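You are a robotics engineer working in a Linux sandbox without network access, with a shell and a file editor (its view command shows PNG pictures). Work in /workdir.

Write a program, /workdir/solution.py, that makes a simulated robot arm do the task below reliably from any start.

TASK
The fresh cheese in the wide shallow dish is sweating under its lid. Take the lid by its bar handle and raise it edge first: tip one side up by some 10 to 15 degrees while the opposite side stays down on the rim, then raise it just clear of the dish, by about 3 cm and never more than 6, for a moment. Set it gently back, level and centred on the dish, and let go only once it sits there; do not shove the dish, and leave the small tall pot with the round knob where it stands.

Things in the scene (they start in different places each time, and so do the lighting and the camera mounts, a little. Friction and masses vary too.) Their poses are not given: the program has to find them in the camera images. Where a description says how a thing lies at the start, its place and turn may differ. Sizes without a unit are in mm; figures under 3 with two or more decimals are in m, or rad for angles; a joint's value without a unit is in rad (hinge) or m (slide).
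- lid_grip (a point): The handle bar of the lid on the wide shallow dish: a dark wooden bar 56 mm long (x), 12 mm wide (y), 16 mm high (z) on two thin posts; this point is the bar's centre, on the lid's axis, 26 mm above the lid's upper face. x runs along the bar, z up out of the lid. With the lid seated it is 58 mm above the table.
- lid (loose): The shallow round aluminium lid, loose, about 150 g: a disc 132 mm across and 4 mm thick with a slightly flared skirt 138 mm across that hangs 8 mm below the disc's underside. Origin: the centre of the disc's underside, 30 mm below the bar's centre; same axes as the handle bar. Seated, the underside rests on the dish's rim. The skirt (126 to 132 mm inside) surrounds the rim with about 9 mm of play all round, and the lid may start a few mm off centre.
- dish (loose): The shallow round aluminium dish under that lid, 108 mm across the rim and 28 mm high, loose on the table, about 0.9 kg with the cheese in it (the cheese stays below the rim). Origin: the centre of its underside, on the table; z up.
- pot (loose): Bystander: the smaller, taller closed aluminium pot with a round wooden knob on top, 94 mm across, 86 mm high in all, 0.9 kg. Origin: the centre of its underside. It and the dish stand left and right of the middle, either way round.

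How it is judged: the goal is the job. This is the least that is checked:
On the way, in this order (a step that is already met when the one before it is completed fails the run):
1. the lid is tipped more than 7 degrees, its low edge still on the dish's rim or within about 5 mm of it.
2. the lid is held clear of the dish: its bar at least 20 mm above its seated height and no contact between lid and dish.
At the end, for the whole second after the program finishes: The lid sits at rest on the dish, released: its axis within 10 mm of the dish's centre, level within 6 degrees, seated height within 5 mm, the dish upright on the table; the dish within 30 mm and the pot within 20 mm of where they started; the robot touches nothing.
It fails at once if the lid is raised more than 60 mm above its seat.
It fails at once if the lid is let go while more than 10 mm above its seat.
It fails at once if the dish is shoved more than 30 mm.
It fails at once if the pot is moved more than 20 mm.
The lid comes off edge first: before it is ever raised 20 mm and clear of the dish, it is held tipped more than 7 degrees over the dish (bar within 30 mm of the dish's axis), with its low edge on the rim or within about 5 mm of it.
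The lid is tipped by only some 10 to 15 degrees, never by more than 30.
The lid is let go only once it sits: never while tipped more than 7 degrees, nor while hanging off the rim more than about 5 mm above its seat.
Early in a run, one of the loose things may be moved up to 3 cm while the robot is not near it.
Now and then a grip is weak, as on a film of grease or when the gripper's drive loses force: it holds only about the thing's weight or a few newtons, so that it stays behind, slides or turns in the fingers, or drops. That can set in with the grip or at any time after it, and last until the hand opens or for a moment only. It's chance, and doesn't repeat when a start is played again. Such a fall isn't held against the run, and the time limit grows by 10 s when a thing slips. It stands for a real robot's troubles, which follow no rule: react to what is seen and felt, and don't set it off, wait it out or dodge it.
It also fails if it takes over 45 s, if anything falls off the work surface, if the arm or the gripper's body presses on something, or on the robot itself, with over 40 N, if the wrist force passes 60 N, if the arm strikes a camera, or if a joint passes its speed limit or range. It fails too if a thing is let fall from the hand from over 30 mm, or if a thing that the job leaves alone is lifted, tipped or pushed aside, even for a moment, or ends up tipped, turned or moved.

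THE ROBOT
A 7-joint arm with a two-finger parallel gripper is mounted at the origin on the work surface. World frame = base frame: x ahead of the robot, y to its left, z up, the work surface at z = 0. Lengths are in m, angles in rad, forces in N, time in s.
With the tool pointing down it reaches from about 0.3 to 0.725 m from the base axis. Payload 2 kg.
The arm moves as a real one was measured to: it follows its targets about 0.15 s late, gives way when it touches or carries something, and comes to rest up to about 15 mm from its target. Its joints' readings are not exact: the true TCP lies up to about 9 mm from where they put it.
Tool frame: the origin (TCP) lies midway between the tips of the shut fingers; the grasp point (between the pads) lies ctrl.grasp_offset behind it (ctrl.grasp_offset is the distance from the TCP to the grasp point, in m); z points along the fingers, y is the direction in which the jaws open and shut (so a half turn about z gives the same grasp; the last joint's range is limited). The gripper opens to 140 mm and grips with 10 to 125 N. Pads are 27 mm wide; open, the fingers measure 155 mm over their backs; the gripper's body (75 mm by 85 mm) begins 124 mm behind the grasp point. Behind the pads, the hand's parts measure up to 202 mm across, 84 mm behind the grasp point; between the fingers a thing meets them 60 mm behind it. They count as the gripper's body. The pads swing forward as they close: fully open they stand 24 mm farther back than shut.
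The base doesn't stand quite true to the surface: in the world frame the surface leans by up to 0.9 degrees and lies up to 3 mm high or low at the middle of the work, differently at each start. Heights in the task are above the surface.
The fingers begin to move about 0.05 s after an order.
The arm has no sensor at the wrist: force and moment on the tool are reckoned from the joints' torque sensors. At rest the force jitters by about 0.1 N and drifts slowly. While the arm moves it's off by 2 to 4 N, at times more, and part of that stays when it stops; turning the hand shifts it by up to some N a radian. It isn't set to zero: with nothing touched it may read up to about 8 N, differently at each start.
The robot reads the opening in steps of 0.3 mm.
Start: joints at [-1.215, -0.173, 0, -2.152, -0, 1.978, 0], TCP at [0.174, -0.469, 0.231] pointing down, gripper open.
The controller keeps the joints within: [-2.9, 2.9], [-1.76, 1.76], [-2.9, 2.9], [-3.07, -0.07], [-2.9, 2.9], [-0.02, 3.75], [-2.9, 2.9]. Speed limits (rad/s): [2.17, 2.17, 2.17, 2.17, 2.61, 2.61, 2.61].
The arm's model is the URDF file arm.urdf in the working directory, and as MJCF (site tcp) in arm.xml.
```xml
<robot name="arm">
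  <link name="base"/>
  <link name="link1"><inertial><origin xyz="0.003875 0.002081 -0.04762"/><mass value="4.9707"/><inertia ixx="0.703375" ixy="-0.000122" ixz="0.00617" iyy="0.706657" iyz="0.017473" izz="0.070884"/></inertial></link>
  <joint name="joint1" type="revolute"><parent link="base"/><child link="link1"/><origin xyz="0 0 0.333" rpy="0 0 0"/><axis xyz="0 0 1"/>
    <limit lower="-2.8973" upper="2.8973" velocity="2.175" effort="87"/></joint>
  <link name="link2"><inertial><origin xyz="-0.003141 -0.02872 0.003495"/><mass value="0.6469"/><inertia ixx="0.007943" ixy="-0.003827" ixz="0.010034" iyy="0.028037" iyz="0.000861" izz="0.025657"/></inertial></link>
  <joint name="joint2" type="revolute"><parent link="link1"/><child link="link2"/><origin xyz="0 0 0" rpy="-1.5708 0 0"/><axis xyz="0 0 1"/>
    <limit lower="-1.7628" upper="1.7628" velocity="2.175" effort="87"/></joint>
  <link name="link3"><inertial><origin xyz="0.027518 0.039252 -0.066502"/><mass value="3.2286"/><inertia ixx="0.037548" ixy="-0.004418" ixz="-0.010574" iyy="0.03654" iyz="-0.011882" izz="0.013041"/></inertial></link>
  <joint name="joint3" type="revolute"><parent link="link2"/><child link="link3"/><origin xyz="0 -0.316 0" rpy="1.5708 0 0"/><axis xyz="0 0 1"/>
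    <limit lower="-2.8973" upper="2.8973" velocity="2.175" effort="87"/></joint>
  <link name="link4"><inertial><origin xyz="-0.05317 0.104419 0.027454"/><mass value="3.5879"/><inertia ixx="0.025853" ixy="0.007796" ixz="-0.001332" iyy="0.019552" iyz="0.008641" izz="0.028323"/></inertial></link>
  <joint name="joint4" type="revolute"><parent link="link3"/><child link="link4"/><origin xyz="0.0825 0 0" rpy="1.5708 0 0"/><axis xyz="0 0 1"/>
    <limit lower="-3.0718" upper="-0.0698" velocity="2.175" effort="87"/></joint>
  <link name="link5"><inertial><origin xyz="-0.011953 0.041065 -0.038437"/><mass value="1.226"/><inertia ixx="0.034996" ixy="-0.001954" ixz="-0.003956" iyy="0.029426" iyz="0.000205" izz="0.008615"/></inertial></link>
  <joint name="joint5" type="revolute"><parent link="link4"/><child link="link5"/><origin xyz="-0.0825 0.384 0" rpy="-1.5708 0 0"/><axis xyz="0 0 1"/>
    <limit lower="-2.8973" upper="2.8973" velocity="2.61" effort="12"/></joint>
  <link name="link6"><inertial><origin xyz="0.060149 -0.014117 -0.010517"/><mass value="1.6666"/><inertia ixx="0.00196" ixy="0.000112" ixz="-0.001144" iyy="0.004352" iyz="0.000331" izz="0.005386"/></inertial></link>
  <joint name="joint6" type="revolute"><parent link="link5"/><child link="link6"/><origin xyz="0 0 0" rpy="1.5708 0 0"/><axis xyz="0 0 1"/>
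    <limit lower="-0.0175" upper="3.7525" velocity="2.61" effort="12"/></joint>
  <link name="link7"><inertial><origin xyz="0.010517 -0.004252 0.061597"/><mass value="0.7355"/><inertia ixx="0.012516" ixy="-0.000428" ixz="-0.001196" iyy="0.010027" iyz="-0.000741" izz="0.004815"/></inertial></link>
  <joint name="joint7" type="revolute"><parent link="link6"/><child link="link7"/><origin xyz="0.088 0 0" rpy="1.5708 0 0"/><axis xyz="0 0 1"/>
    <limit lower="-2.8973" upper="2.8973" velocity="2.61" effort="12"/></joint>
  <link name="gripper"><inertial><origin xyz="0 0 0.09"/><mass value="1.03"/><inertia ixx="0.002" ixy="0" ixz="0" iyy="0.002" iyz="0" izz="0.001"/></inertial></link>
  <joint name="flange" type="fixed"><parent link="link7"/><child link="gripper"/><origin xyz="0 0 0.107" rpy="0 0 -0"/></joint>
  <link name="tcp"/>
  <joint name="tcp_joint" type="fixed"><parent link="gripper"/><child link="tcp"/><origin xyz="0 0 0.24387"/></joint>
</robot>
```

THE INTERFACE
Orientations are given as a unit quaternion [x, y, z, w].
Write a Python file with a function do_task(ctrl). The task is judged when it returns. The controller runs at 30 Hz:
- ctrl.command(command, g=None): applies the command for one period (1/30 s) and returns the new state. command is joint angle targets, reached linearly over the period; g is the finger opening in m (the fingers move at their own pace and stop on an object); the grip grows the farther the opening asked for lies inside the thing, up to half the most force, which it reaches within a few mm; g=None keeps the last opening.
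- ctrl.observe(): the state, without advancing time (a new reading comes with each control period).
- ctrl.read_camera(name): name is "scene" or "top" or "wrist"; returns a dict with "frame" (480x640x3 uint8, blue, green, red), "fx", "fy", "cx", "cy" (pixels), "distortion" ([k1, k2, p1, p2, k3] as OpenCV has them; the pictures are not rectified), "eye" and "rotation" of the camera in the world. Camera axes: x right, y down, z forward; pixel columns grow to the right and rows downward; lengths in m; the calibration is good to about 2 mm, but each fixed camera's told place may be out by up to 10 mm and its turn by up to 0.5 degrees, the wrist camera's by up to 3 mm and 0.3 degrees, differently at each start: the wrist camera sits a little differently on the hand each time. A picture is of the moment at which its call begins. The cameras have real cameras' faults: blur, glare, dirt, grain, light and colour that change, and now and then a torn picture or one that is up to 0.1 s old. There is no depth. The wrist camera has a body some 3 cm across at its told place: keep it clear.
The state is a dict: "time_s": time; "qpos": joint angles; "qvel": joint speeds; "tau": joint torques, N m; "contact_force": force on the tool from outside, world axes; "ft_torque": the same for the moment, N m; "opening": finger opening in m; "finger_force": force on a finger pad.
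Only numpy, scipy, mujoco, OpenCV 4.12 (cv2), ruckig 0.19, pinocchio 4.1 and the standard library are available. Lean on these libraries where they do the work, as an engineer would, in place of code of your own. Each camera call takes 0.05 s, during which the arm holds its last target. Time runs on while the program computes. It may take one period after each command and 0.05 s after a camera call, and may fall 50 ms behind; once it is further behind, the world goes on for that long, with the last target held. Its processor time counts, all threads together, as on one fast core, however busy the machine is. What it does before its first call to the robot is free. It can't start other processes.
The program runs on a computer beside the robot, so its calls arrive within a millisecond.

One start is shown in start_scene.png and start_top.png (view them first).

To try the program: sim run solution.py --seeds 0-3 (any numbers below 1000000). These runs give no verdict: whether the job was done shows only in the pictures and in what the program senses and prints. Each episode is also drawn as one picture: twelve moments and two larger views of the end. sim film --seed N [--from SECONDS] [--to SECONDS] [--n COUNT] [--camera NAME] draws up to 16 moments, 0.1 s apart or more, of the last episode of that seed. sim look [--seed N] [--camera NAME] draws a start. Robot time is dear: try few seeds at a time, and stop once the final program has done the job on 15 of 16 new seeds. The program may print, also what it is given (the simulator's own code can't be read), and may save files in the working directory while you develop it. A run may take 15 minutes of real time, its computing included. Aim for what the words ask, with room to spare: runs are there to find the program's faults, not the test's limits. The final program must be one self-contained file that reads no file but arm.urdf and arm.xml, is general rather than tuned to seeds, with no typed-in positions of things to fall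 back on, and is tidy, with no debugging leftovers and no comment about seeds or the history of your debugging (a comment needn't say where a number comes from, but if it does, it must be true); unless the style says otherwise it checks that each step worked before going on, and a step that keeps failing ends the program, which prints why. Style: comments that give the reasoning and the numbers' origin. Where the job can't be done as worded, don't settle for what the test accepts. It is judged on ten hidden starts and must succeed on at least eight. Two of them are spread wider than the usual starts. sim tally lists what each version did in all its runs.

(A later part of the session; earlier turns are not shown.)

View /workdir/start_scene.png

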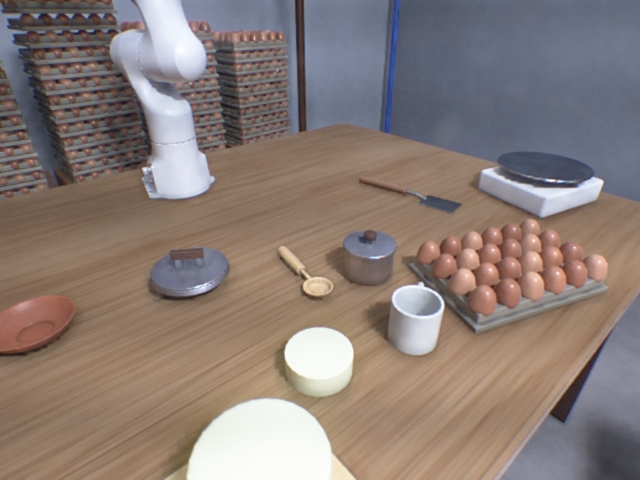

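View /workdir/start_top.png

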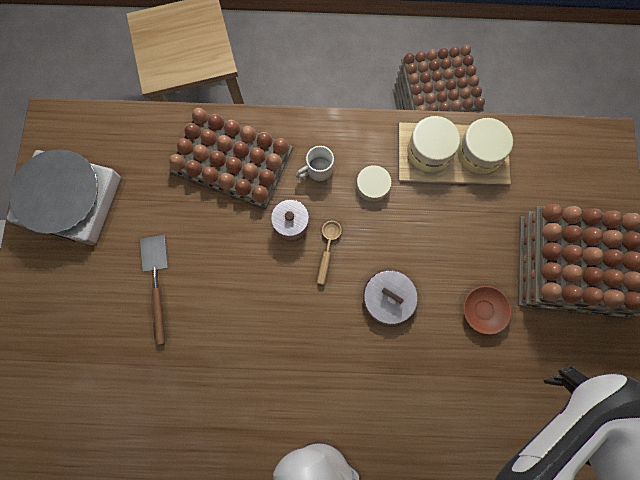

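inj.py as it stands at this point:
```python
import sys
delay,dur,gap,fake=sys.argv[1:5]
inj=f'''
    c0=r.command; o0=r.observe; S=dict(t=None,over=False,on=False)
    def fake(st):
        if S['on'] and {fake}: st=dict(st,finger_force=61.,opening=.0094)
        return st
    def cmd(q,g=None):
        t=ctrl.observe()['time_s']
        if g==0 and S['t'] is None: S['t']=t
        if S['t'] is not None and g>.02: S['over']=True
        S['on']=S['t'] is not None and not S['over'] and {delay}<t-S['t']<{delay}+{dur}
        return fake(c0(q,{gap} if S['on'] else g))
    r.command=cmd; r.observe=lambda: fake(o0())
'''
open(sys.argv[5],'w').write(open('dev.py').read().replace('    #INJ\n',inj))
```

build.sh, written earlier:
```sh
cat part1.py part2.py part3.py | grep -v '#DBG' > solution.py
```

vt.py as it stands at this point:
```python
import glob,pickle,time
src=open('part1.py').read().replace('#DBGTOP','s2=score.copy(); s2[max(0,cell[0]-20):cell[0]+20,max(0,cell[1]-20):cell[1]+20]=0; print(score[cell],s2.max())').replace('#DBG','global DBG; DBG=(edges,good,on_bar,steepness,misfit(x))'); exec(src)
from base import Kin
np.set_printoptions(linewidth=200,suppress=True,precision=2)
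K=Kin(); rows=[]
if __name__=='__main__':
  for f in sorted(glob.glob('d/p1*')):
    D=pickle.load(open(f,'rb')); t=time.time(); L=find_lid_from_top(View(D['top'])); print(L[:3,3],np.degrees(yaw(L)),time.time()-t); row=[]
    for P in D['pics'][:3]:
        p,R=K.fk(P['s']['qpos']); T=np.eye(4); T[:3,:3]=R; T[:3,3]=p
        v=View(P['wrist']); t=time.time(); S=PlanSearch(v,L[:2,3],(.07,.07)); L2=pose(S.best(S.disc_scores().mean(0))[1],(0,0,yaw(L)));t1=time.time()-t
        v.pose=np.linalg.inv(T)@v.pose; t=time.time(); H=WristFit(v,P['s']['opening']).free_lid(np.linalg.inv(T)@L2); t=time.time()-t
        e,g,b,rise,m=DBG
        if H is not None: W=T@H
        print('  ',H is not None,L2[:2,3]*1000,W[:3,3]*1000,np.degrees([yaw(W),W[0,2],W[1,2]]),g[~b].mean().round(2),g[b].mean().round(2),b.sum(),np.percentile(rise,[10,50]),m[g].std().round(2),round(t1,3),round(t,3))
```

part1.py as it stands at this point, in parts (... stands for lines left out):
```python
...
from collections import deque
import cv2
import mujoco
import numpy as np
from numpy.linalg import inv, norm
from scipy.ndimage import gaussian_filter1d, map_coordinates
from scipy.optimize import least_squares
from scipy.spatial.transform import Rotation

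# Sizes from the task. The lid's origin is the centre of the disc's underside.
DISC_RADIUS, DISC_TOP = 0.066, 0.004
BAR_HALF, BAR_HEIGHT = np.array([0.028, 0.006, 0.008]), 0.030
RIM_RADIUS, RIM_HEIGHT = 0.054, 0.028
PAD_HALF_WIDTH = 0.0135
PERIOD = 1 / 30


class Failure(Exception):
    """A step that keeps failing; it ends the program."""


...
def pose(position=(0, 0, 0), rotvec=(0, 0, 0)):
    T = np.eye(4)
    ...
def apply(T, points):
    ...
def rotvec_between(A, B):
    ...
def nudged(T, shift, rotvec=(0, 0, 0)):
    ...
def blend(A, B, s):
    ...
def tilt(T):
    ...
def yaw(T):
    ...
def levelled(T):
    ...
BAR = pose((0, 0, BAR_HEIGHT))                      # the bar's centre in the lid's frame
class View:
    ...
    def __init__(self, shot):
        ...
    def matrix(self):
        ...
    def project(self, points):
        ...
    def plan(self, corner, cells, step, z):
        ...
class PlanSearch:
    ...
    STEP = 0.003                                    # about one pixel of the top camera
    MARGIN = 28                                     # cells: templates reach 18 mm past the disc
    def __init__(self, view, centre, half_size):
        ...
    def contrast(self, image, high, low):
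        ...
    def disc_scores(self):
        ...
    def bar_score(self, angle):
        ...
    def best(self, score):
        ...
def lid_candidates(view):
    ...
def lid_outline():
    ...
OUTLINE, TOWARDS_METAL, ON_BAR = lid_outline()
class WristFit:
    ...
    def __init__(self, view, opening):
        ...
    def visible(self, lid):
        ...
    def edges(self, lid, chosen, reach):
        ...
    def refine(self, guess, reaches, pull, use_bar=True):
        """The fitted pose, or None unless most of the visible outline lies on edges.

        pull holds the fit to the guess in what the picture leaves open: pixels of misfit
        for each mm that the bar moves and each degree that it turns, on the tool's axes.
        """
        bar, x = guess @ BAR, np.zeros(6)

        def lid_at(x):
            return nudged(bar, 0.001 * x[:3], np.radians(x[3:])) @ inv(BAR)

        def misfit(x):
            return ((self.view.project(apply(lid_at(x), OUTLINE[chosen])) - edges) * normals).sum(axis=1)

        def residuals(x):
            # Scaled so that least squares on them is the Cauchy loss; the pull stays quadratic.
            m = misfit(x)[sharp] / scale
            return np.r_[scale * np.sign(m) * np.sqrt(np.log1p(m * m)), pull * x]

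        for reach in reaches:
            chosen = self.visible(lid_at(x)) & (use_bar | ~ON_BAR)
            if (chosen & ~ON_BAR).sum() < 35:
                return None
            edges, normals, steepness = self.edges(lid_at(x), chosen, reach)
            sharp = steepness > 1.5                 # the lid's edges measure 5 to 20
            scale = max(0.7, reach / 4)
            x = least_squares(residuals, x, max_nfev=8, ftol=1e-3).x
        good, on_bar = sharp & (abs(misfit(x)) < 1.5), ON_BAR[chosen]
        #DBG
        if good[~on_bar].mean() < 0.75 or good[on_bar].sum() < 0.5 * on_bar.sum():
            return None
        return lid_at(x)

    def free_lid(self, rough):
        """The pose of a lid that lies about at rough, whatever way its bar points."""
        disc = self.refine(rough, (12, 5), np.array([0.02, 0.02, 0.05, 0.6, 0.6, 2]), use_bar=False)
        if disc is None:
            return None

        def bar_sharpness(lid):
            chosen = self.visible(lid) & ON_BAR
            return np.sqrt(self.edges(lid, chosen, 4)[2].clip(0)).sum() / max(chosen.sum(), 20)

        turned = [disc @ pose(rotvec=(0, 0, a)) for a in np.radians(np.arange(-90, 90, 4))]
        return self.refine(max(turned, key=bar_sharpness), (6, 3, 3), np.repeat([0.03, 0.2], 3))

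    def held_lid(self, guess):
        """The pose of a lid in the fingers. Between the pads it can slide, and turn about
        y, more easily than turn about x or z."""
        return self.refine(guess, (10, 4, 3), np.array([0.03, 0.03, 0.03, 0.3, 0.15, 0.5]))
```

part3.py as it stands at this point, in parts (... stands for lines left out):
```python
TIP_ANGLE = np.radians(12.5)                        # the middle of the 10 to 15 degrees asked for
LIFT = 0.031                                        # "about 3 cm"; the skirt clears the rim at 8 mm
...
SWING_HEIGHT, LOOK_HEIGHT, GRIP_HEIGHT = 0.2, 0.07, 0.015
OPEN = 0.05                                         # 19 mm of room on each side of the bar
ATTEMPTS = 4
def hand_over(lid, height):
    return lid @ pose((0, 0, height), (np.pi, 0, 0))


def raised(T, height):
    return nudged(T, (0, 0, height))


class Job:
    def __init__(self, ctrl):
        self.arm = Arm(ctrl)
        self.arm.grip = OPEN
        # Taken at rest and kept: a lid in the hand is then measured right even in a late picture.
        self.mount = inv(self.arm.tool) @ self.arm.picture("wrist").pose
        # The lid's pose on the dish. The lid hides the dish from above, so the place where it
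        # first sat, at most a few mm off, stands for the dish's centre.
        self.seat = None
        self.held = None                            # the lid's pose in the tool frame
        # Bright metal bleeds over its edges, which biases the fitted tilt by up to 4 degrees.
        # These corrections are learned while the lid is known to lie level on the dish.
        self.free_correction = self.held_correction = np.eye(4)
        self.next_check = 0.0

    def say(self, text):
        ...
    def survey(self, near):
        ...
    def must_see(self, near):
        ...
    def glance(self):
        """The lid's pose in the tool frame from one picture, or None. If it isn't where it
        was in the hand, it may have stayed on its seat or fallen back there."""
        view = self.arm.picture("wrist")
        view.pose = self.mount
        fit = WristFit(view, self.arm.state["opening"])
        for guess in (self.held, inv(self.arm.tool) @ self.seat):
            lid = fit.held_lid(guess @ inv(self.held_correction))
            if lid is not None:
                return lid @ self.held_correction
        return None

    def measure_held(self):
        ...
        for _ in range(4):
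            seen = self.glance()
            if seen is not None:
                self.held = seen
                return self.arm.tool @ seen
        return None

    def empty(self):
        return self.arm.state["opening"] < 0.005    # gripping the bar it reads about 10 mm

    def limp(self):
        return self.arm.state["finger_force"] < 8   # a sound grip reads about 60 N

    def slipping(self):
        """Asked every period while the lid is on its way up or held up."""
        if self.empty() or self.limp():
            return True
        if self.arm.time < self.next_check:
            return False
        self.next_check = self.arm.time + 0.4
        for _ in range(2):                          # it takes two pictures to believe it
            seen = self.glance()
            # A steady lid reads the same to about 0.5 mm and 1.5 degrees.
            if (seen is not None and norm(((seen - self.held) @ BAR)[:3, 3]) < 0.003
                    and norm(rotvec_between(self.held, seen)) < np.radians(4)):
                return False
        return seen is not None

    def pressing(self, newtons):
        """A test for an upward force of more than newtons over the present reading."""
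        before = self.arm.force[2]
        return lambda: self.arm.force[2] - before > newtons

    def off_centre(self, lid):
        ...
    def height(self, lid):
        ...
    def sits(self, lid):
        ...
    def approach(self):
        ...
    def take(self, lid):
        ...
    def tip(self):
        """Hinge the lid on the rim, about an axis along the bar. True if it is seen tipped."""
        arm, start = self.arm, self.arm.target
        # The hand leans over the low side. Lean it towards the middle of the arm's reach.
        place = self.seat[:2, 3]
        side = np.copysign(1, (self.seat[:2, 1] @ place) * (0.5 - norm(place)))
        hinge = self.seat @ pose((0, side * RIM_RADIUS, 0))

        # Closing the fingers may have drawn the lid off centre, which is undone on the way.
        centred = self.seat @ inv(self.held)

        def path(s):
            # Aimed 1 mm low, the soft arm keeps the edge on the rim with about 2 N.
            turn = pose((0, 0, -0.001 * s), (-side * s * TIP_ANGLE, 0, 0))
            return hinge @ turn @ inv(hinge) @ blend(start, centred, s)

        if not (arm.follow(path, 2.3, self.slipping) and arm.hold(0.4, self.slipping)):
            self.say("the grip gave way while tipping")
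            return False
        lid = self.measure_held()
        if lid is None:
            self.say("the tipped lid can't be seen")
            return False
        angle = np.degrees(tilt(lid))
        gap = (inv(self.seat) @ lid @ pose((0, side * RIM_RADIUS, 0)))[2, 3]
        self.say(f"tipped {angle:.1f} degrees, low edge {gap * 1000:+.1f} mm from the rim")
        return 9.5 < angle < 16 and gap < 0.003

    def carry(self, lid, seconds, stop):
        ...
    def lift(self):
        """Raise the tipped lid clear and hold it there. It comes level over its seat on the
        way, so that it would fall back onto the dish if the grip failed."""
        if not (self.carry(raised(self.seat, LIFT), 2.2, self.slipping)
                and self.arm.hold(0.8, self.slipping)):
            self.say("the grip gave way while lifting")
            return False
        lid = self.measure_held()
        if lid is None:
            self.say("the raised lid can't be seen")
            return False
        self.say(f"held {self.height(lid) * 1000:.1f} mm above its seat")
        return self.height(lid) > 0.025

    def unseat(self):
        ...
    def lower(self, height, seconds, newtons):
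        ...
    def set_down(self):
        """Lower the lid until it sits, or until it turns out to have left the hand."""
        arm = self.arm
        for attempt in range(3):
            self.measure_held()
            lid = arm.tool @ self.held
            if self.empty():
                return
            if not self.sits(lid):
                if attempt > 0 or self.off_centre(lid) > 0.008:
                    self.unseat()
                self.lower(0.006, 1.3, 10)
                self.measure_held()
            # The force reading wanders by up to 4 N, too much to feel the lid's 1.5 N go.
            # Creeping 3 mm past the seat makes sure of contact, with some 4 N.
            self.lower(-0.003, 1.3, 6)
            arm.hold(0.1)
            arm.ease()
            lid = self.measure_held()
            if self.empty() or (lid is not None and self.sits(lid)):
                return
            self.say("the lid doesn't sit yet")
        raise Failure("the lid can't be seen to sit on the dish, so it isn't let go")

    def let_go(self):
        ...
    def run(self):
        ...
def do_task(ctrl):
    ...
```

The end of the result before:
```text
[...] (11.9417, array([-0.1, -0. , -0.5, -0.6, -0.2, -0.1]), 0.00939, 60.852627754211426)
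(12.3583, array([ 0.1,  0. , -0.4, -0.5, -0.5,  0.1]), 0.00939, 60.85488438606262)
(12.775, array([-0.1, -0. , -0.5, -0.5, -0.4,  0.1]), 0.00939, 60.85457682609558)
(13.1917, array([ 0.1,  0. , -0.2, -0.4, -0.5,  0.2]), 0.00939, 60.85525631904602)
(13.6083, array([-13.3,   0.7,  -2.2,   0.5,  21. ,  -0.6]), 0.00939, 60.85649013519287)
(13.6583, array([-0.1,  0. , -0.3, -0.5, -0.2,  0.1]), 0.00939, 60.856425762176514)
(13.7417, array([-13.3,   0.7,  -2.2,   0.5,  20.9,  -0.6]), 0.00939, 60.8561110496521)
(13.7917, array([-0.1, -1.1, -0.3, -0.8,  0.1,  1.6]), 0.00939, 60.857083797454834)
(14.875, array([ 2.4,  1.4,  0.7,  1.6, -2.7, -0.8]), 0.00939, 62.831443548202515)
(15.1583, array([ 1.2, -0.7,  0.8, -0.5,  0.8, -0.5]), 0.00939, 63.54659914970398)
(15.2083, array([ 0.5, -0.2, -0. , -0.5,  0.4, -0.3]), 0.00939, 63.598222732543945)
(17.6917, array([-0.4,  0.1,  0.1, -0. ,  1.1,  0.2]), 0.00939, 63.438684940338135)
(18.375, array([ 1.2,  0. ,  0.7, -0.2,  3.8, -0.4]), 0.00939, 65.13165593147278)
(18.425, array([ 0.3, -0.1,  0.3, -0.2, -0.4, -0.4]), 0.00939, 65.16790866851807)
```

```bash
cd /workdir; cat > vt3.py <<'E'
import glob,pickle,sys
exec(open('vt.py').read().split("if __name__")[0])
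D=pickle.load(open(glob.glob('d/r_0.63[01]_0.0*')[0],'rb')); T_=[]; H=None
for n,st,c in D['pics']:
    if n!='wrist' or st['opening']>.03: continue
    v=View(c); v.pose=D['mount']; F=WristFit(v,st['opening'])
    if H is None:
        p,R=K.fk(st['qpos']); T=np.eye(4); T[:3,:3]=R; T[:3,3]=p; H=F.held_lid(inv(T)@D['seat'])
    if 13<st['time_s']<13.9:
        h=F.held_lid(H); e,g,b,rise,m=DBG; print(st['time_s'],h is None or np.degrees(rotvec_between(H,h)),g[~b].mean(),g[b].mean(),m[g].std(),rise[b])
        im=cv2.resize(v.image,None,fx=2,fy=2)
        for q,k in zip(e,g): cv2.circle(im,tuple((q*2+.5).round().astype(int)),2,(0,200,0) if k else (0,0,255),-1)
        T_.append(im[260:820,420:920])
cv2.imwrite('m.png',np.hstack(T_[:4]))
E
python vt3.py
```

View /workdir/m.png

```text
13.1417 [ 0.07 -0.39  0.1 ] 0.9714285714285714 1.0 0.6285682741855249 [17.78 20.93 20.79 21.45 21.3  22.65 21.39  7.28 14.12]
13.5583 [ 0.16 -0.45  0.24] 0.9571428571428572 1.0 0.6341406989403826 [18.08 22.68 22.22 23.05 23.03 23.83 22.98  7.15 13.55]
13.6083 [ 0.08 -0.07  0.16] 0.9714285714285714 1.0 0.5854322312401732 [17.37 19.82 19.43 19.93 19.76 20.81 19.66  6.98 13.68]
13.6917 True 1.0 0.2222222222222222 0.4696005595552254 [18.47 22.48 22.1  22.81 22.78 23.93 22.92  6.77 13.01]
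13.7417 [ 0.06 -0.08  0.2 ] 0.9714285714285714 1.0 0.5959928021074169 [15.96 19.93 19.84 20.63 20.26 21.25 20.4   7.52 13.84]
```

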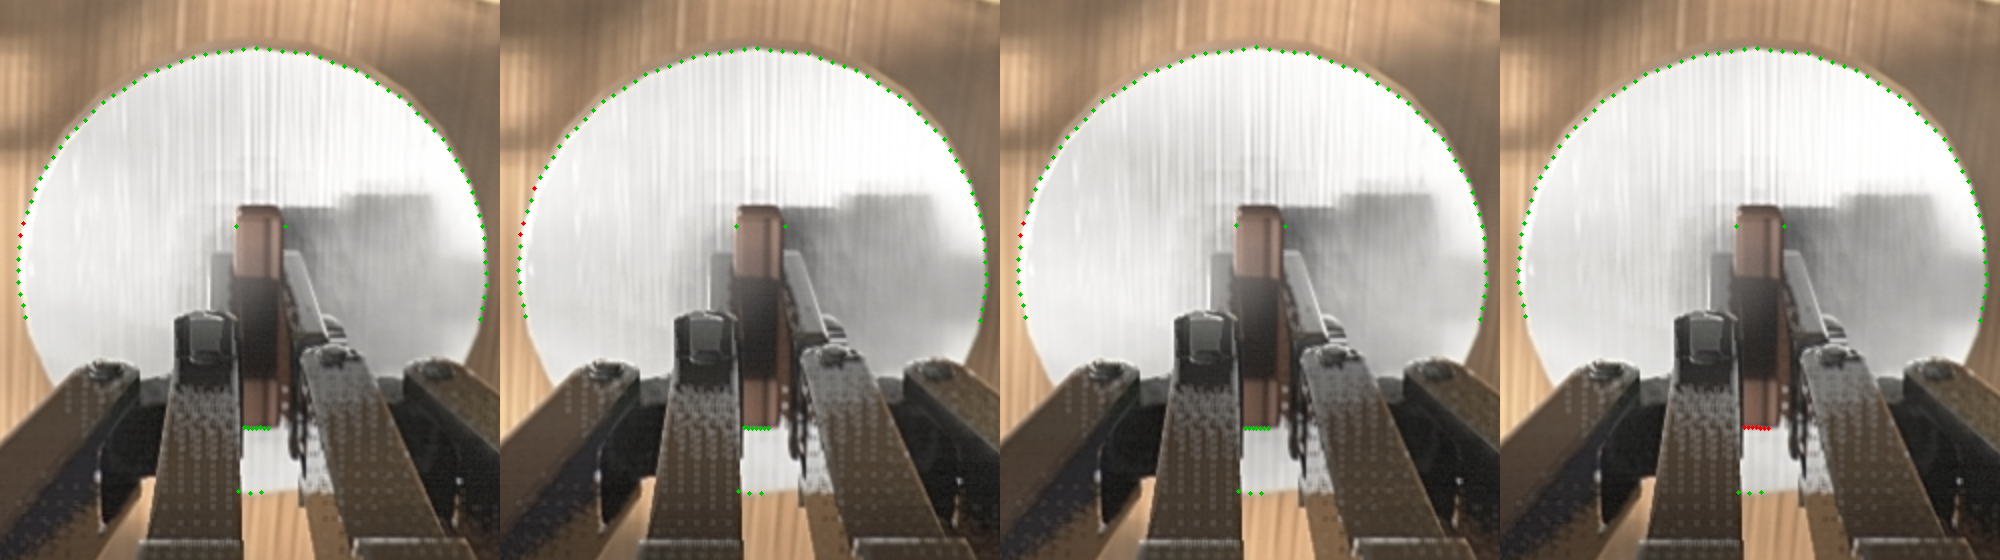

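```bash
cd /workdir; python - <<'E'
def sub(f,a,b):
    s=open(f).read(); assert s.count(a)==1,a
    open(f,'w').write(s.replace(a,b))
sub('part1.py',"scale = max(0.7, reach / 4)","scale = max(1.5, reach / 4)             # glare shifts true edges by a pixel or so")
sub('part1.py',"abs(misfit(x)) < 1.5","abs(misfit(x)) < 2")
sub('part1.py',"(6, 3, 3), np.repeat","(6, 4, 4), np.repeat")
sub('part1.py','''        y, more easily than turn about x or z."""
        return self.refine(guess, (10, 4, 3), np.array([0.03, 0.03, 0.03, 0.3, 0.15, 0.5]))''','''        y, more easily than turn about x or z."""
        return self.refine(guess, (10, 4, 4), np.array([0.03, 0.03, 0.03, 0.3, 0.2, 0.5]))''')
sub('part1.py','''        return lid_at(x)

''','''        # A circle looks the same when tilted the opposite way to the line of sight, which
        # here is 20 degrees or more away. A fit that turned far has slid towards that twin.
        return lid_at(x) if norm(x[3:5]) < 12 else None

''')
sub('part1.py',"PAD_HALF_WIDTH = 0.0135\n","")
s=open('part3.py').read()
a=s.index("        for guess in (self.held"); b=s.index("    def empty(")
s=s[:a]+'''        bias = inv(self.held_correction)
        lid = fit.held_lid(self.held @ bias)
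        if lid is None:
            lid = fit.held_lid(inv(self.arm.tool) @ self.seat @ bias)
        return None if lid is None else lid @ self.held_correction

    def measure_held(self, pictures=4):
        """Update the lid's pose in the hand; returns its pose in the world, or None. It
        takes two pictures that agree to believe that the lid has moved in the fingers."""
        believable = [self.held]
        for _ in range(pictures):
            seen = self.glance()
            if seen is None:
                continue
            if any(same_grip(seen, other) for other in believable):
                self.held = seen
                return self.arm.tool @ seen
            believable.append(seen)
        return None

'''+s[b:]
a=s.index("        for _ in range(2):  "); b=s.index("    def pressing(")
s=s[:a]+'''        self.measure_held(pictures=2)
        return not same_grip(self.held, self.gripped)

'''+s[b:]
open('part3.py','w').write(s)
sub('part3.py','''class Job:''','''def same_grip(A, B):
    """Whether two poses of the lid in the hand agree. A steady lid reads the same to about
    1 mm and 1.5 degrees."""
    return norm(((A - B) @ BAR)[:3, 3]) < 0.003 and norm(rotvec_between(A, B)) < np.radians(4)


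class Job:''')
sub('part3.py',"        self.held = None                            # the lid's pose in the tool frame\n","        self.held = self.gripped = None             # the lid in the tool frame: now, and before tipping\n")
sub('part3.py',"        arm, start = self.arm, self.arm.target\n","        arm, start, self.gripped = self.arm, self.arm.target, self.held\n")
sub('part3.py','''            lid = self.measure_held()
            if self.empty() or (lid is not None and self.sits(lid)):
''','''            # Even if no picture is usable, the hand's height tells: a lid that had slid
            # down in the fingers would have stopped it too high.
            self.measure_held()
            if self.empty() or self.sits(arm.tool @ self.held):
''')
sub('part3.py',"can't be seen to sit","can't be brought to sit")
E
sh build.sh
cat > vt4.py <<'E'
import glob,pickle,sys
exec(open('vt.py').read().split("if __name__")[0])
for f in sorted(glob.glob('d/r_*')):
    D=pickle.load(open(f,'rb')); L=levelled(D['seat']); H=None; out=[]; fr=[]; alt=[]
    for n,st,c in D['pics'][1:]:
        if n!='wrist': continue
        p,R=K.fk(st['qpos']); T=np.eye(4); T[:3,:3]=R; T[:3,3]=p
        v=View(c); v.pose=D['mount']; F=WristFit(v,st['opening'])
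        if st['opening']>.03:
            if out: break
            h=F.free_lid(inv(T)@L); fr.append(np.nan if h is None else np.degrees(tilt(T@h)))
            if h is not None: H=inv(T)@levelled(T@h)
        elif st['time_s']<14:
            h=F.held_lid(H); e,g,b,rise,m=DBG
            out.append(np.full(9,np.nan) if h is None else np.r_[((h-H)@BAR)[:3,3]*1000,np.degrees(rotvec_between(H,h)),g[~b].mean(),g[b].mean(),np.median(abs(m[b]))])
            h2=F.held_lid(inv(T)@L)
            if h is not None and h2 is not None: alt.append(np.degrees(norm(rotvec_between(h,h2))))
    out=np.array(out); print(f[4:-4],np.array(fr),'n',len(out),'nan',np.isnan(out[:,0]).sum(),'pitch0',out[0,4].round(1),'range',(np.nanmax(out,0)-np.nanmin(out,0))[:6],'min',np.nanmin(out,0)[6:8],'m',np.nanmax(out[:,8]).round(1),'alt',len(alt),np.round(max(alt),1))
E
python vt4.py
```

```text
0.392_0.249 [3.13 2.95 2.99] n 13 nan 4 pitch0 3.3 range [0.19 0.52 0.22 0.67 0.4  1.1 ] min [0.99 0.82] m 0.3 alt 6 9.2
0.409_-0.219 [0.7  0.57 0.54] n 7 nan 0 pitch0 1.4 range [1.48 0.28 5.23 3.15 1.85 0.09] min [0.99 1.  ] m 0.5 alt 7 0.6
0.412_-0.147 [2.06 1.99 1.99] n 19 nan 0 pitch0 2.0 range [0.21 0.21 0.28 0.73 0.37 0.52] min [1. 1.] m 0.2 alt 15 3.2
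0.474_0.113 [1.68 1.64 1.51] n 10 nan 0 pitch0 1.8 range [ 1.83  1.15 19.82  3.77  0.32  0.6 ] min [0.97 0.5 ] m 1.4 alt 9 1.7
0.497_0.114 [0.67 0.46 0.44] n 16 nan 3 pitch0 1.1 range [ 1.84  0.72 22.78  3.56  3.01  0.52] min [0.93 1.  ] m 0.7 alt 12 2.3
0.546_0.260 [1.56 1.23 1.17] n 18 nan 0 pitch0 0.7 range [0.21 0.18 0.26 0.53 0.31 0.58] min [0.99 0.89] m 0.8 alt 18 1.7
0.547_0.033 [1.21 1.07 1.42] n 13 nan 4 pitch0 1.7 range [0.31 0.11 0.18 1.24 0.69 0.22] min [1.   0.91] m 0.5 alt 9 2.2
0.552_-0.196 [1.28 1.3  1.24] n 18 nan 0 pitch0 1.1 range [0.17 0.1  0.31 0.33 0.19 0.36] min [1. 1.] m 0.5 alt 11 6.0
0.616_0.102 [1.91 2.04 1.87] n 18 nan 0 pitch0 3.2 range [ 0.76  2.12 30.65  0.95  3.51  0.63] min [0.93 0.61] m 0.5 alt 17 12.9
0.630_0.069 [0.87 0.4  0.19] n 22 nan 0 pitch0 0.2 range [0.29 0.21 0.4  0.74 0.44 0.37] min [0.96 1.  ] m 0.8 alt 15 2.6
0.633_-0.191 [1.39 0.83 0.95] n 10 nan 0 pitch0 0.6 range [ 6.03  0.23 24.5   1.18  5.9   0.83] min [0.97 0.86] m 0.5 alt 9 2.1
0.649_0.144 [0.52 0.2  0.15] n 18 nan 0 pitch0 0.6 range [0.22 0.12 0.27 0.56 0.33 0.3 ] min [0.99 1.  ] m 0.7 alt 16 1.4
0.650_0.159 [2.73 2.58 2.47] n 18 nan 0 pitch0 3.6 range [0.46 0.1  0.67 0.46 0.82 0.35] min [0.96 0.92] m 0.8 alt 14 10.2
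```

```bash
cd /workdir; python - <<'E'
def sub(f,a,b):
    s=open(f).read(); assert s.count(a)==1,a
    open(f,'w').write(s.replace(a,b))
sub('part3.py','''            lid = fit.held_lid(inv(self.arm.tool) @ self.seat @ bias)
        return None if lid is None else lid @ self.held_correction
''','''            lid = fit.held_lid(inv(self.arm.tool) @ self.seat @ bias)
            if lid is None or abs(self.height(self.arm.tool @ lid)) > 0.006:
                return None
        return lid @ self.held_correction
''')
E
sh build.sh; python inj.py 0.6 99 0.0125 True i2.py; python inj.py 4.6 99 0.0125 True i3.py; sim run dev.py --seeds 202; sim run i2.py --seeds 12; sim run i3.py --seeds 13
```

```text
seed 202: ran (19.66 s, 0.33 s of it while the program computed)
  peaks (forces smoothed over 0.04 s; joint_speed as a share of its limit): {'wrist_N': 3.34, 'joint_speed': 0.38}
  printed:
      5.0 s  lid found at [0.631 0.068 0.026]
     10.4 s  tipped 11.6 degrees, low edge -0.6 mm from the rim
     13.5 s  held 30.9 mm above its seat
     18.3 s  the lid lies 1.4 mm from where it first sat, +0.1 mm in height, 0.3 degrees from level
     18.3 s  done
    glances 20 blind 0 first [-0.1  2.7  0.  -0.3  0.2  0.2] max [0.2 0.1 0.2 0.4 0.3 0.3] ff [61. 61. 61. 61. 61. 61. 61.]
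seed 202 drawn, picture: /workdir/pics/film_40_202.png
1 run
seed 12: ran (27.57 s, 0.33 s of it while the program computed)
  peaks (forces smoothed over 0.04 s; joint_speed as a share of its limit): {'wrist_N': 3.11, 'joint_speed': 0.37}
  printed:
      3.9 s  lid found at [ 0.555 -0.14   0.033]
      7.9 s  the grip gave way while tipping
     12.8 s  the lid lies 2.5 mm from where it first sat, +0.1 mm in height, 0.2 degrees from level
     18.3 s  tipped 12.7 degrees, low edge -1.0 mm from the rim
     21.4 s  held 30.3 mm above its seat
     26.2 s  the lid lies 1.0 mm from where it first sat, +0.0 mm in height, 0.2 degrees from level
     26.2 s  done
    glances 32 blind 0 first [-1.5  3.  -1.7 -1.3  3.1 -0. ] max [1.3 3.3 7.7 2.6 2.7 0.3] ff [62. 61. 61. 61. 62. 61. 61. 61. 61. 61. 61.]
seed 12 drawn, picture: /workdir/pics/film_41_12.png
1 run
seed 13: ran (29.41 s, 0.34 s of it while the program computed)
  peaks (forces smoothed over 0.04 s; joint_speed as a share of its limit): {'wrist_N': 3.18, 'joint_speed': 0.3}
  printed:
      3.9 s  lid found at [ 0.496 -0.104  0.029]
      9.3 s  tipped 12.4 degrees, low edge -1.1 mm from the rim
     11.3 s  the grip gave way while lifting
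     14.8 s  the lid lies 0.8 mm from where it first sat, +0.2 mm in height, 0.0 degrees from level
     20.2 s  tipped 12.4 degrees, low edge -0.7 mm from the rim
     23.4 s  held 31.2 mm above its seat
     28.1 s  the lid lies 1.9 mm from where it first sat, +0.0 mm in height, 0.0 degrees from level
     28.1 s  done
    glances 38 blind 0 first [-1.   0.2 -0.1 -0.5  2.2 -0.4] max [ 1.3  2.1 30.9  0.8  1.8  0.4] ff [62. 62. 62. 62. 61. 61. 62. 62. 62. 62. 62. 62. 62.]
seed 13 drawn, picture: /workdir/pics/film_42_13.png
1 run
```

```bash
cd /workdir; sim run solution.py --seeds 300-307 | grep -v -e 'drawn' -e 'printed:' | sed 's/peaks (.*limit)//'
```

```text
seed 300: ran (18.58 s, 0.28 s of it while the program computed)
  : {'wrist_N': 4.37, 'joint_speed': 0.47}
      4.0 s  lid found at [0.567 0.154 0.028]
      9.4 s  tipped 11.8 degrees, low edge -1.0 mm from the rim
     12.5 s  held 30.7 mm above its seat
     17.3 s  the lid lies 1.2 mm from where it first sat, -0.1 mm in height, 0.1 degrees from level
     17.3 s  done
seed 301: ran (18.56 s, 0.28 s of it while the program computed)
  : {'wrist_N': 3.7, 'joint_speed': 0.28}
      3.9 s  lid found at [ 0.555 -0.196  0.024]
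      9.4 s  tipped 11.9 degrees, low edge -0.8 mm from the rim
     12.5 s  held 30.6 mm above its seat
     17.3 s  the lid lies 1.5 mm from where it first sat, +0.0 mm in height, 0.1 degrees from level
     17.3 s  done
seed 302: ran (19.51 s, 0.28 s of it while the program computed)
  : {'wrist_N': 3.01, 'joint_speed': 0.38}
      4.9 s  lid found at [ 0.535 -0.163  0.027]
     10.3 s  tipped 11.4 degrees, low edge -0.4 mm from the rim
     13.4 s  held 30.8 mm above its seat
     18.2 s  the lid lies 1.8 mm from where it first sat, +0.2 mm in height, 0.3 degrees from level
     18.2 s  done
seed 303: ran (18.55 s, 0.28 s of it while the program computed)
  : {'wrist_N': 3.01, 'joint_speed': 0.29}
      3.9 s  lid found at [ 0.595 -0.171  0.027]
      9.3 s  tipped 12.1 degrees, low edge -1.9 mm from the rim
     12.4 s  held 30.7 mm above its seat
     17.2 s  the lid lies 1.4 mm from where it first sat, -0.0 mm in height, 0.1 degrees from level
     17.2 s  done
seed 304: ran (19.25 s, 0.27 s of it while the program computed)
  : {'wrist_N': 5.81, 'joint_speed': 0.43}
      4.2 s  lid found at [0.428 0.113 0.03 ]
     10.4 s  tipped 11.5 degrees, low edge +0.6 mm from the rim
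     13.5 s  held 29.9 mm above its seat
     17.9 s  the lid lies 2.4 mm from where it first sat, -0.4 mm in height, 0.4 degrees from level
     17.9 s  done
seed 305: ran (18.78 s, 0.28 s of it while the program computed)
  : {'wrist_N': 3.33, 'joint_speed': 0.39}
      4.2 s  lid found at [ 0.545 -0.086  0.023]
      9.6 s  tipped 12.1 degrees, low edge -1.5 mm from the rim
     12.7 s  held 30.9 mm above its seat
     17.5 s  the lid lies 1.8 mm from where it first sat, -0.2 mm in height, 0.1 degrees from level
     17.5 s  done
seed 306: ran (18.55 s, 0.28 s of it while the program computed)
  : {'wrist_N': 4.56, 'joint_speed': 0.4}
      3.9 s  lid found at [ 0.567 -0.033  0.029]
      9.3 s  tipped 12.3 degrees, low edge +0.2 mm from the rim
     12.4 s  held 30.2 mm above its seat
     17.2 s  the lid lies 1.6 mm from where it first sat, +0.0 mm in height, 0.1 degrees from level
     17.2 s  done
seed 307: ran (18.92 s, 0.29 s of it while the program computed)
  : {'wrist_N': 6.2, 'joint_speed': 0.46}
      4.4 s  lid found at [0.461 0.286 0.031]
      9.9 s  tipped 11.8 degrees, low edge -0.5 mm from the rim
     13.0 s  held 30.8 mm above its seat
     17.6 s  the lid lies 1.4 mm from where it first sat, -0.2 mm in height, 0.3 degrees from level
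     17.6 s  done
8 run
```

```bash
cd /workdir; sim run solution.py --seeds 308-315 | grep -v -e 'printed:' | sed 's/peaks (.*limit)//'; python - <<'E'
import cv2,glob,numpy as np
F=[sorted(glob.glob(f'pics/film_*_{s}.png'))[-1] for s in range(300,316)]
T=[]
for f in F:
    i=cv2.imread(f); T.append(cv2.resize(np.vstack([np.hstack([i[:225,:300],i[450:675,900:]]),i[675:,:600]]),(400,450)))
cv2.imwrite('m.png',np.vstack([np.hstack(T[i:i+4]) for i in range(0,16,4)]))
E
```

View /workdir/m.png

```text
seed 308: ran (18.8 s, 0.28 s of it while the program computed)
  : {'wrist_N': 4.87, 'joint_speed': 0.39}
      4.2 s  lid found at [ 0.432 -0.103  0.026]
      9.8 s  tipped 11.6 degrees, low edge +1.8 mm from the rim
     12.8 s  held 29.6 mm above its seat
     17.5 s  the lid lies 1.3 mm from where it first sat, -0.4 mm in height, 0.1 degrees from level
     17.5 s  done
seed 309: ran (19.53 s, 0.28 s of it while the program computed)
  : {'wrist_N': 4.27, 'joint_speed': 0.4}
      4.8 s  lid found at [0.4   0.178 0.029]
     10.4 s  tipped 13.0 degrees, low edge -1.7 mm from the rim
     13.4 s  held 30.7 mm above its seat
     18.2 s  the lid lies 1.2 mm from where it first sat, +0.0 mm in height, 0.1 degrees from level
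     18.2 s  done
seed 310: ran (18.83 s, 0.28 s of it while the program computed)
  : {'wrist_N': 3.62, 'joint_speed': 0.48}
      4.2 s  lid found at [0.62  0.21  0.023]
      9.7 s  tipped 12.6 degrees, low edge -2.0 mm from the rim
     12.7 s  held 30.6 mm above its seat
     17.5 s  the lid lies 1.5 mm from where it first sat, +0.3 mm in height, 0.1 degrees from level
     17.5 s  done
seed 311: ran (19.03 s, 0.28 s of it while the program computed)
  : {'wrist_N': 3.07, 'joint_speed': 0.47}
      4.3 s  lid found at [0.564 0.263 0.025]
      9.9 s  tipped 11.9 degrees, low edge -0.2 mm from the rim
     12.9 s  held 30.6 mm above its seat
     17.7 s  the lid lies 1.6 mm from where it first sat, +0.4 mm in height, 0.2 degrees from level
     17.7 s  done
seed 312: ran (18.65 s, 0.28 s of it while the program computed)
  : {'wrist_N': 2.94, 'joint_speed': 0.47}
      4.2 s  lid found at [0.461 0.142 0.026]
      9.7 s  tipped 12.1 degrees, low edge -0.2 mm from the rim
     12.8 s  held 30.7 mm above its seat
     17.4 s  the lid lies 1.9 mm from where it first sat, -0.2 mm in height, 0.2 degrees from level
     17.4 s  done
seed 313: ran (18.57 s, 0.28 s of it while the program computed)
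  : {'wrist_N': 4.68, 'joint_speed': 0.48}
      3.9 s  lid found at [0.576 0.151 0.026]
      9.4 s  tipped 12.0 degrees, low edge -0.6 mm from the rim
     12.5 s  held 30.4 mm above its seat
     17.3 s  the lid lies 1.3 mm from where it first sat, +0.0 mm in height, 0.1 degrees from level
     17.3 s  done
seed 314: ran (18.6 s, 0.28 s of it while the program computed)
  : {'wrist_N': 3.8, 'joint_speed': 0.19}
      3.9 s  lid found at [ 0.407 -0.314  0.027]
      9.4 s  tipped 12.2 degrees, low edge +0.4 mm from the rim
     12.5 s  held 30.0 mm above its seat
     17.3 s  the lid lies 1.3 mm from where it first sat, +0.2 mm in height, 0.0 degrees from level
     17.3 s  done
seed 315: ran (18.72 s, 0.29 s of it while the program computed)
  : {'wrist_N': 3.94, 'joint_speed': 0.46}
      4.1 s  lid found at [0.489 0.233 0.031]
      9.5 s  tipped 12.7 degrees, low edge -1.2 mm from the rim
     12.6 s  held 30.8 mm above its seat
     17.4 s  the lid lies 1.6 mm from where it first sat, -0.0 mm in height, 0.2 degrees from level
     17.4 s  done
seed 308 drawn, picture: /workdir/pics/film_58_308.png
seed 309 drawn, picture: /workdir/pics/film_58_309.png
seed 310 drawn, picture: /workdir/pics/film_58_310.png
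seed 311 drawn, picture: /workdir/pics/film_58_311.png
seed 312 drawn, picture: /workdir/pics/film_58_312.png
seed 313 drawn, picture: /workdir/pics/film_58_313.png
seed 314 drawn, picture: /workdir/pics/film_58_314.png
seed 315 drawn, picture: /workdir/pics/film_58_315.png
8 run
```

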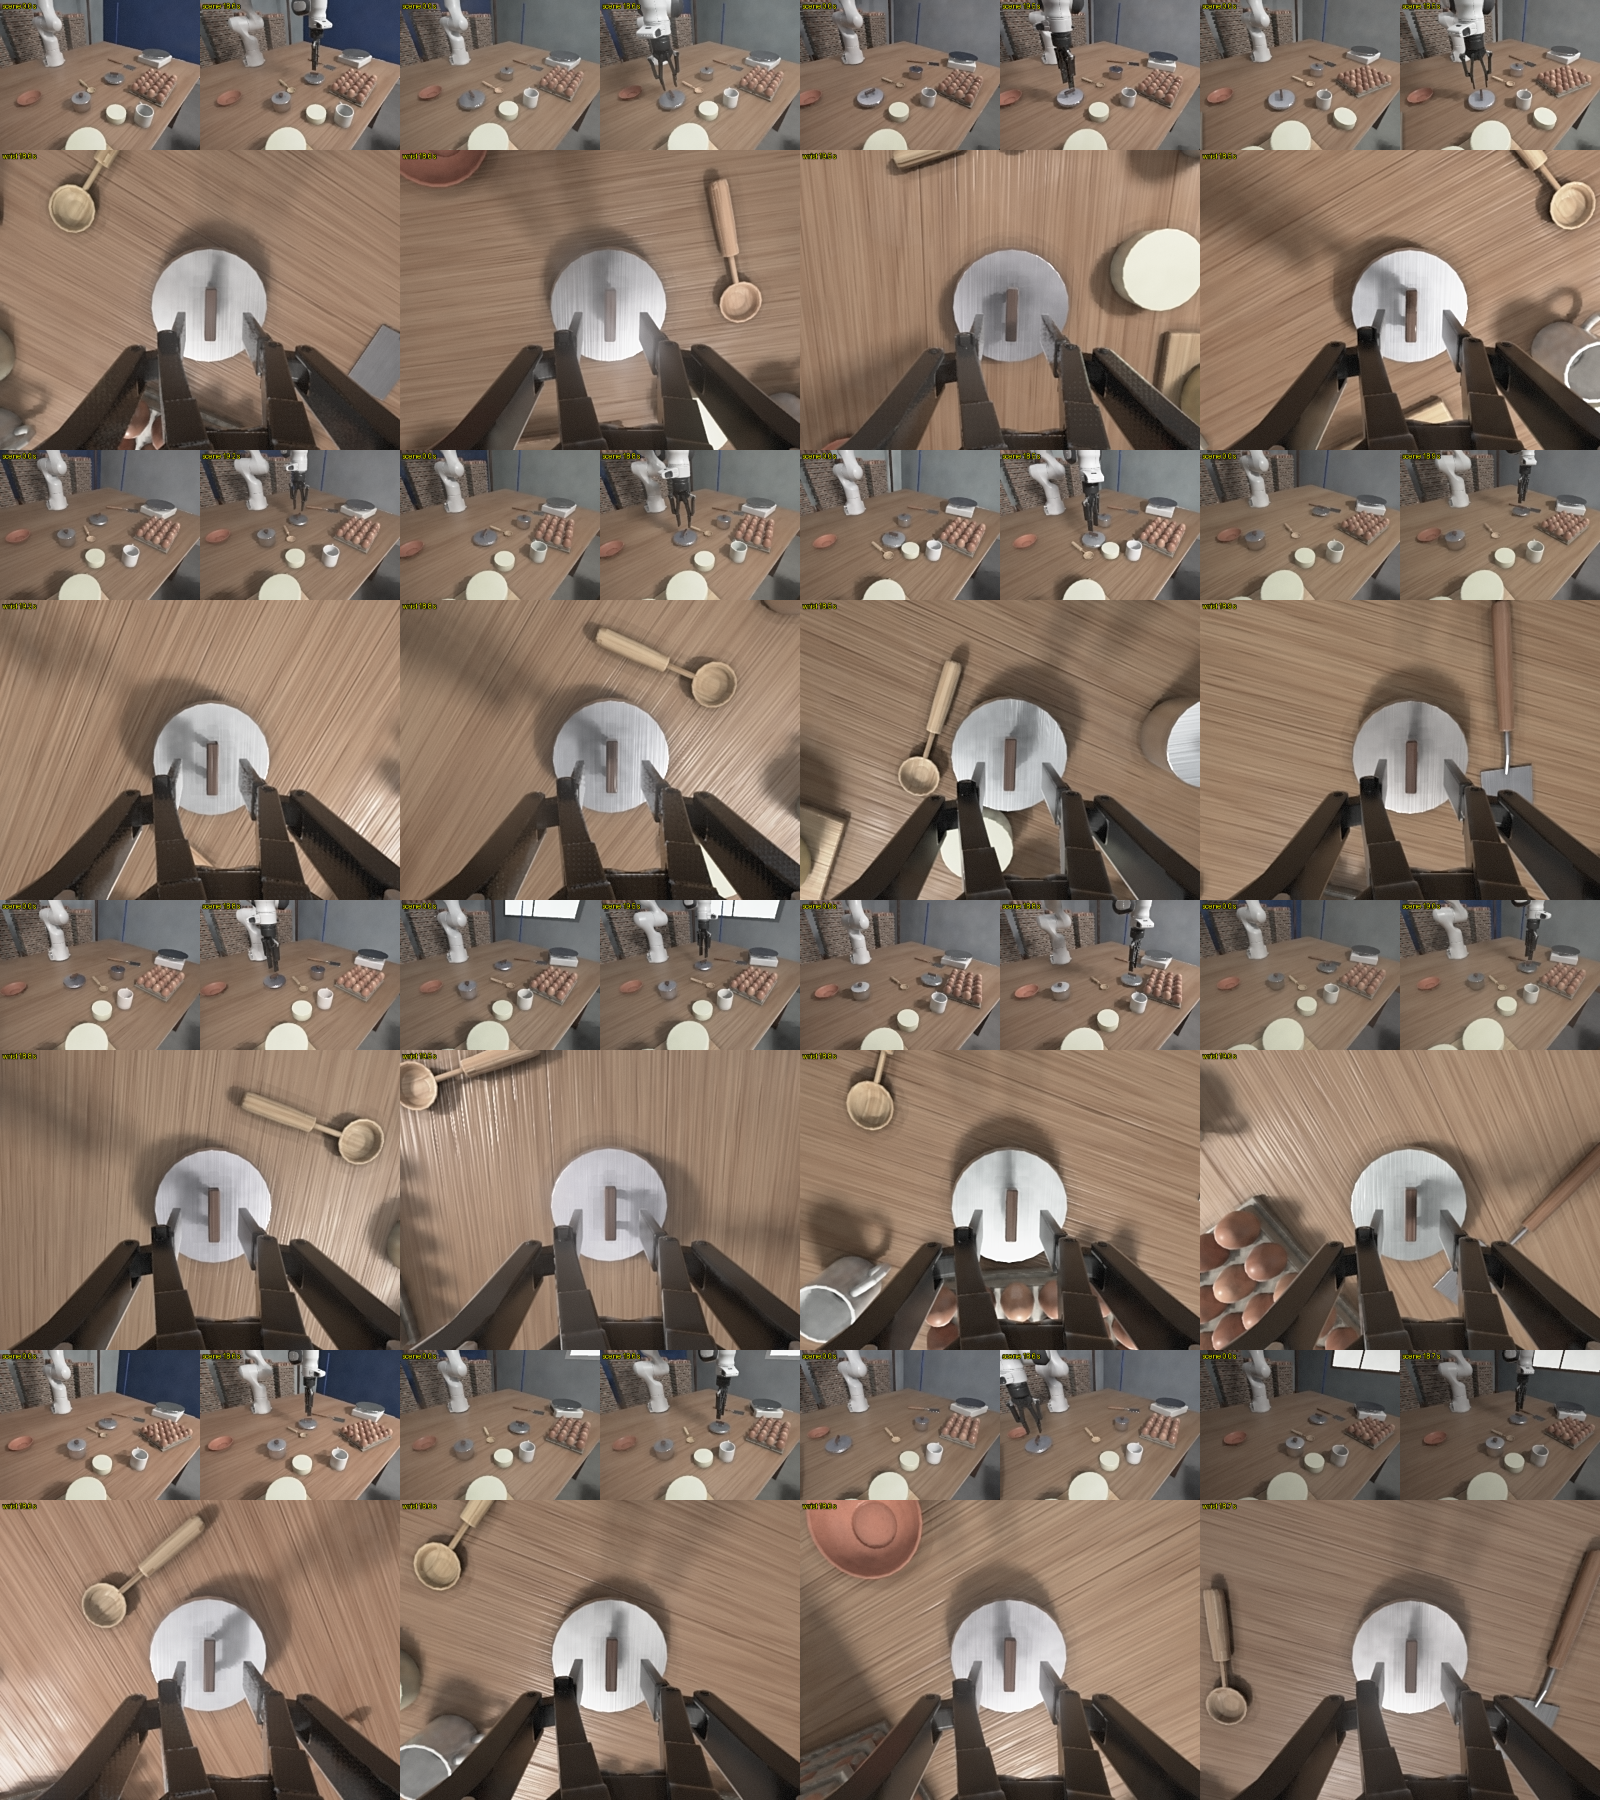

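```bash
cd /workdir; sim tally; grep -n -i -E 'seed|dbg|pickle|open\(' solution.py; mkdir -p dev && mv part?.py probe*.py i?.py inj*.py vt*.py tt.py sc.py lg.py tune.py ident.py base.py rec.py dev.py devtail.py build.sh looks.txt th.npy m.png d dev/; rm -rf __pycache__; ls
```

```text
versions 1-8: 23 runs
version 9, i2.py: 1 runs, on seeds 5; peak wrist force 5 N, highest fall 0 mm, largest shift of a thing to be left alone 0 mm
version 10, i3.py: 1 runs, on seeds 6; peak wrist force 5 N, highest fall 0 mm, largest shift of a thing to be left alone 0 mm
version 11, i4.py: 1 runs, on seeds 7; peak wrist force 4 N, highest fall 9 mm, largest shift of a thing to be left alone 0 mm
version 12, i5.py: 1 runs, on seeds 8; peak wrist force 6 N, highest fall 8 mm, largest shift of a thing to be left alone 0 mm
version 13, i6.py: 1 runs, on seeds 9; peak wrist force 4 N, highest fall 9 mm, largest shift of a thing to be left alone 0 mm
version 14, i5.py: 2 runs, on seeds 10-11; peak wrist force 7 N, highest fall 15 mm, largest shift of a thing to be left alone 0 mm
version 15, solution.py: 8 runs, on seeds 200-207; peak wrist force 26 N, highest fall 0 mm, largest shift of a thing to be left alone 3 mm
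version 16, dev.py: 1 runs, on seeds 202; peak wrist force 22 N, highest fall 0 mm, largest shift of a thing to be left alone 4 mm
version 17, dev.py: 1 runs, on seeds 202; peak wrist force 3 N, highest fall 0 mm, largest shift of a thing to be left alone 0 mm
version 18, i2.py: 1 runs, on seeds 12; peak wrist force 3 N, highest fall 0 mm, largest shift of a thing to be left alone 0 mm
version 19, i3.py: 1 runs, on seeds 13; peak wrist force 3 N, highest fall 10 mm, largest shift of a thing to be left alone 0 mm
version 20, solution.py as it stands: 16 runs, on seeds 300-315; peak wrist force 6 N, highest fall 0 mm, largest shift of a thing to be left alone 0 mm
arm.urdf
arm.xml
dev
pics
solution.py
start_scene.png
start_top.png
```

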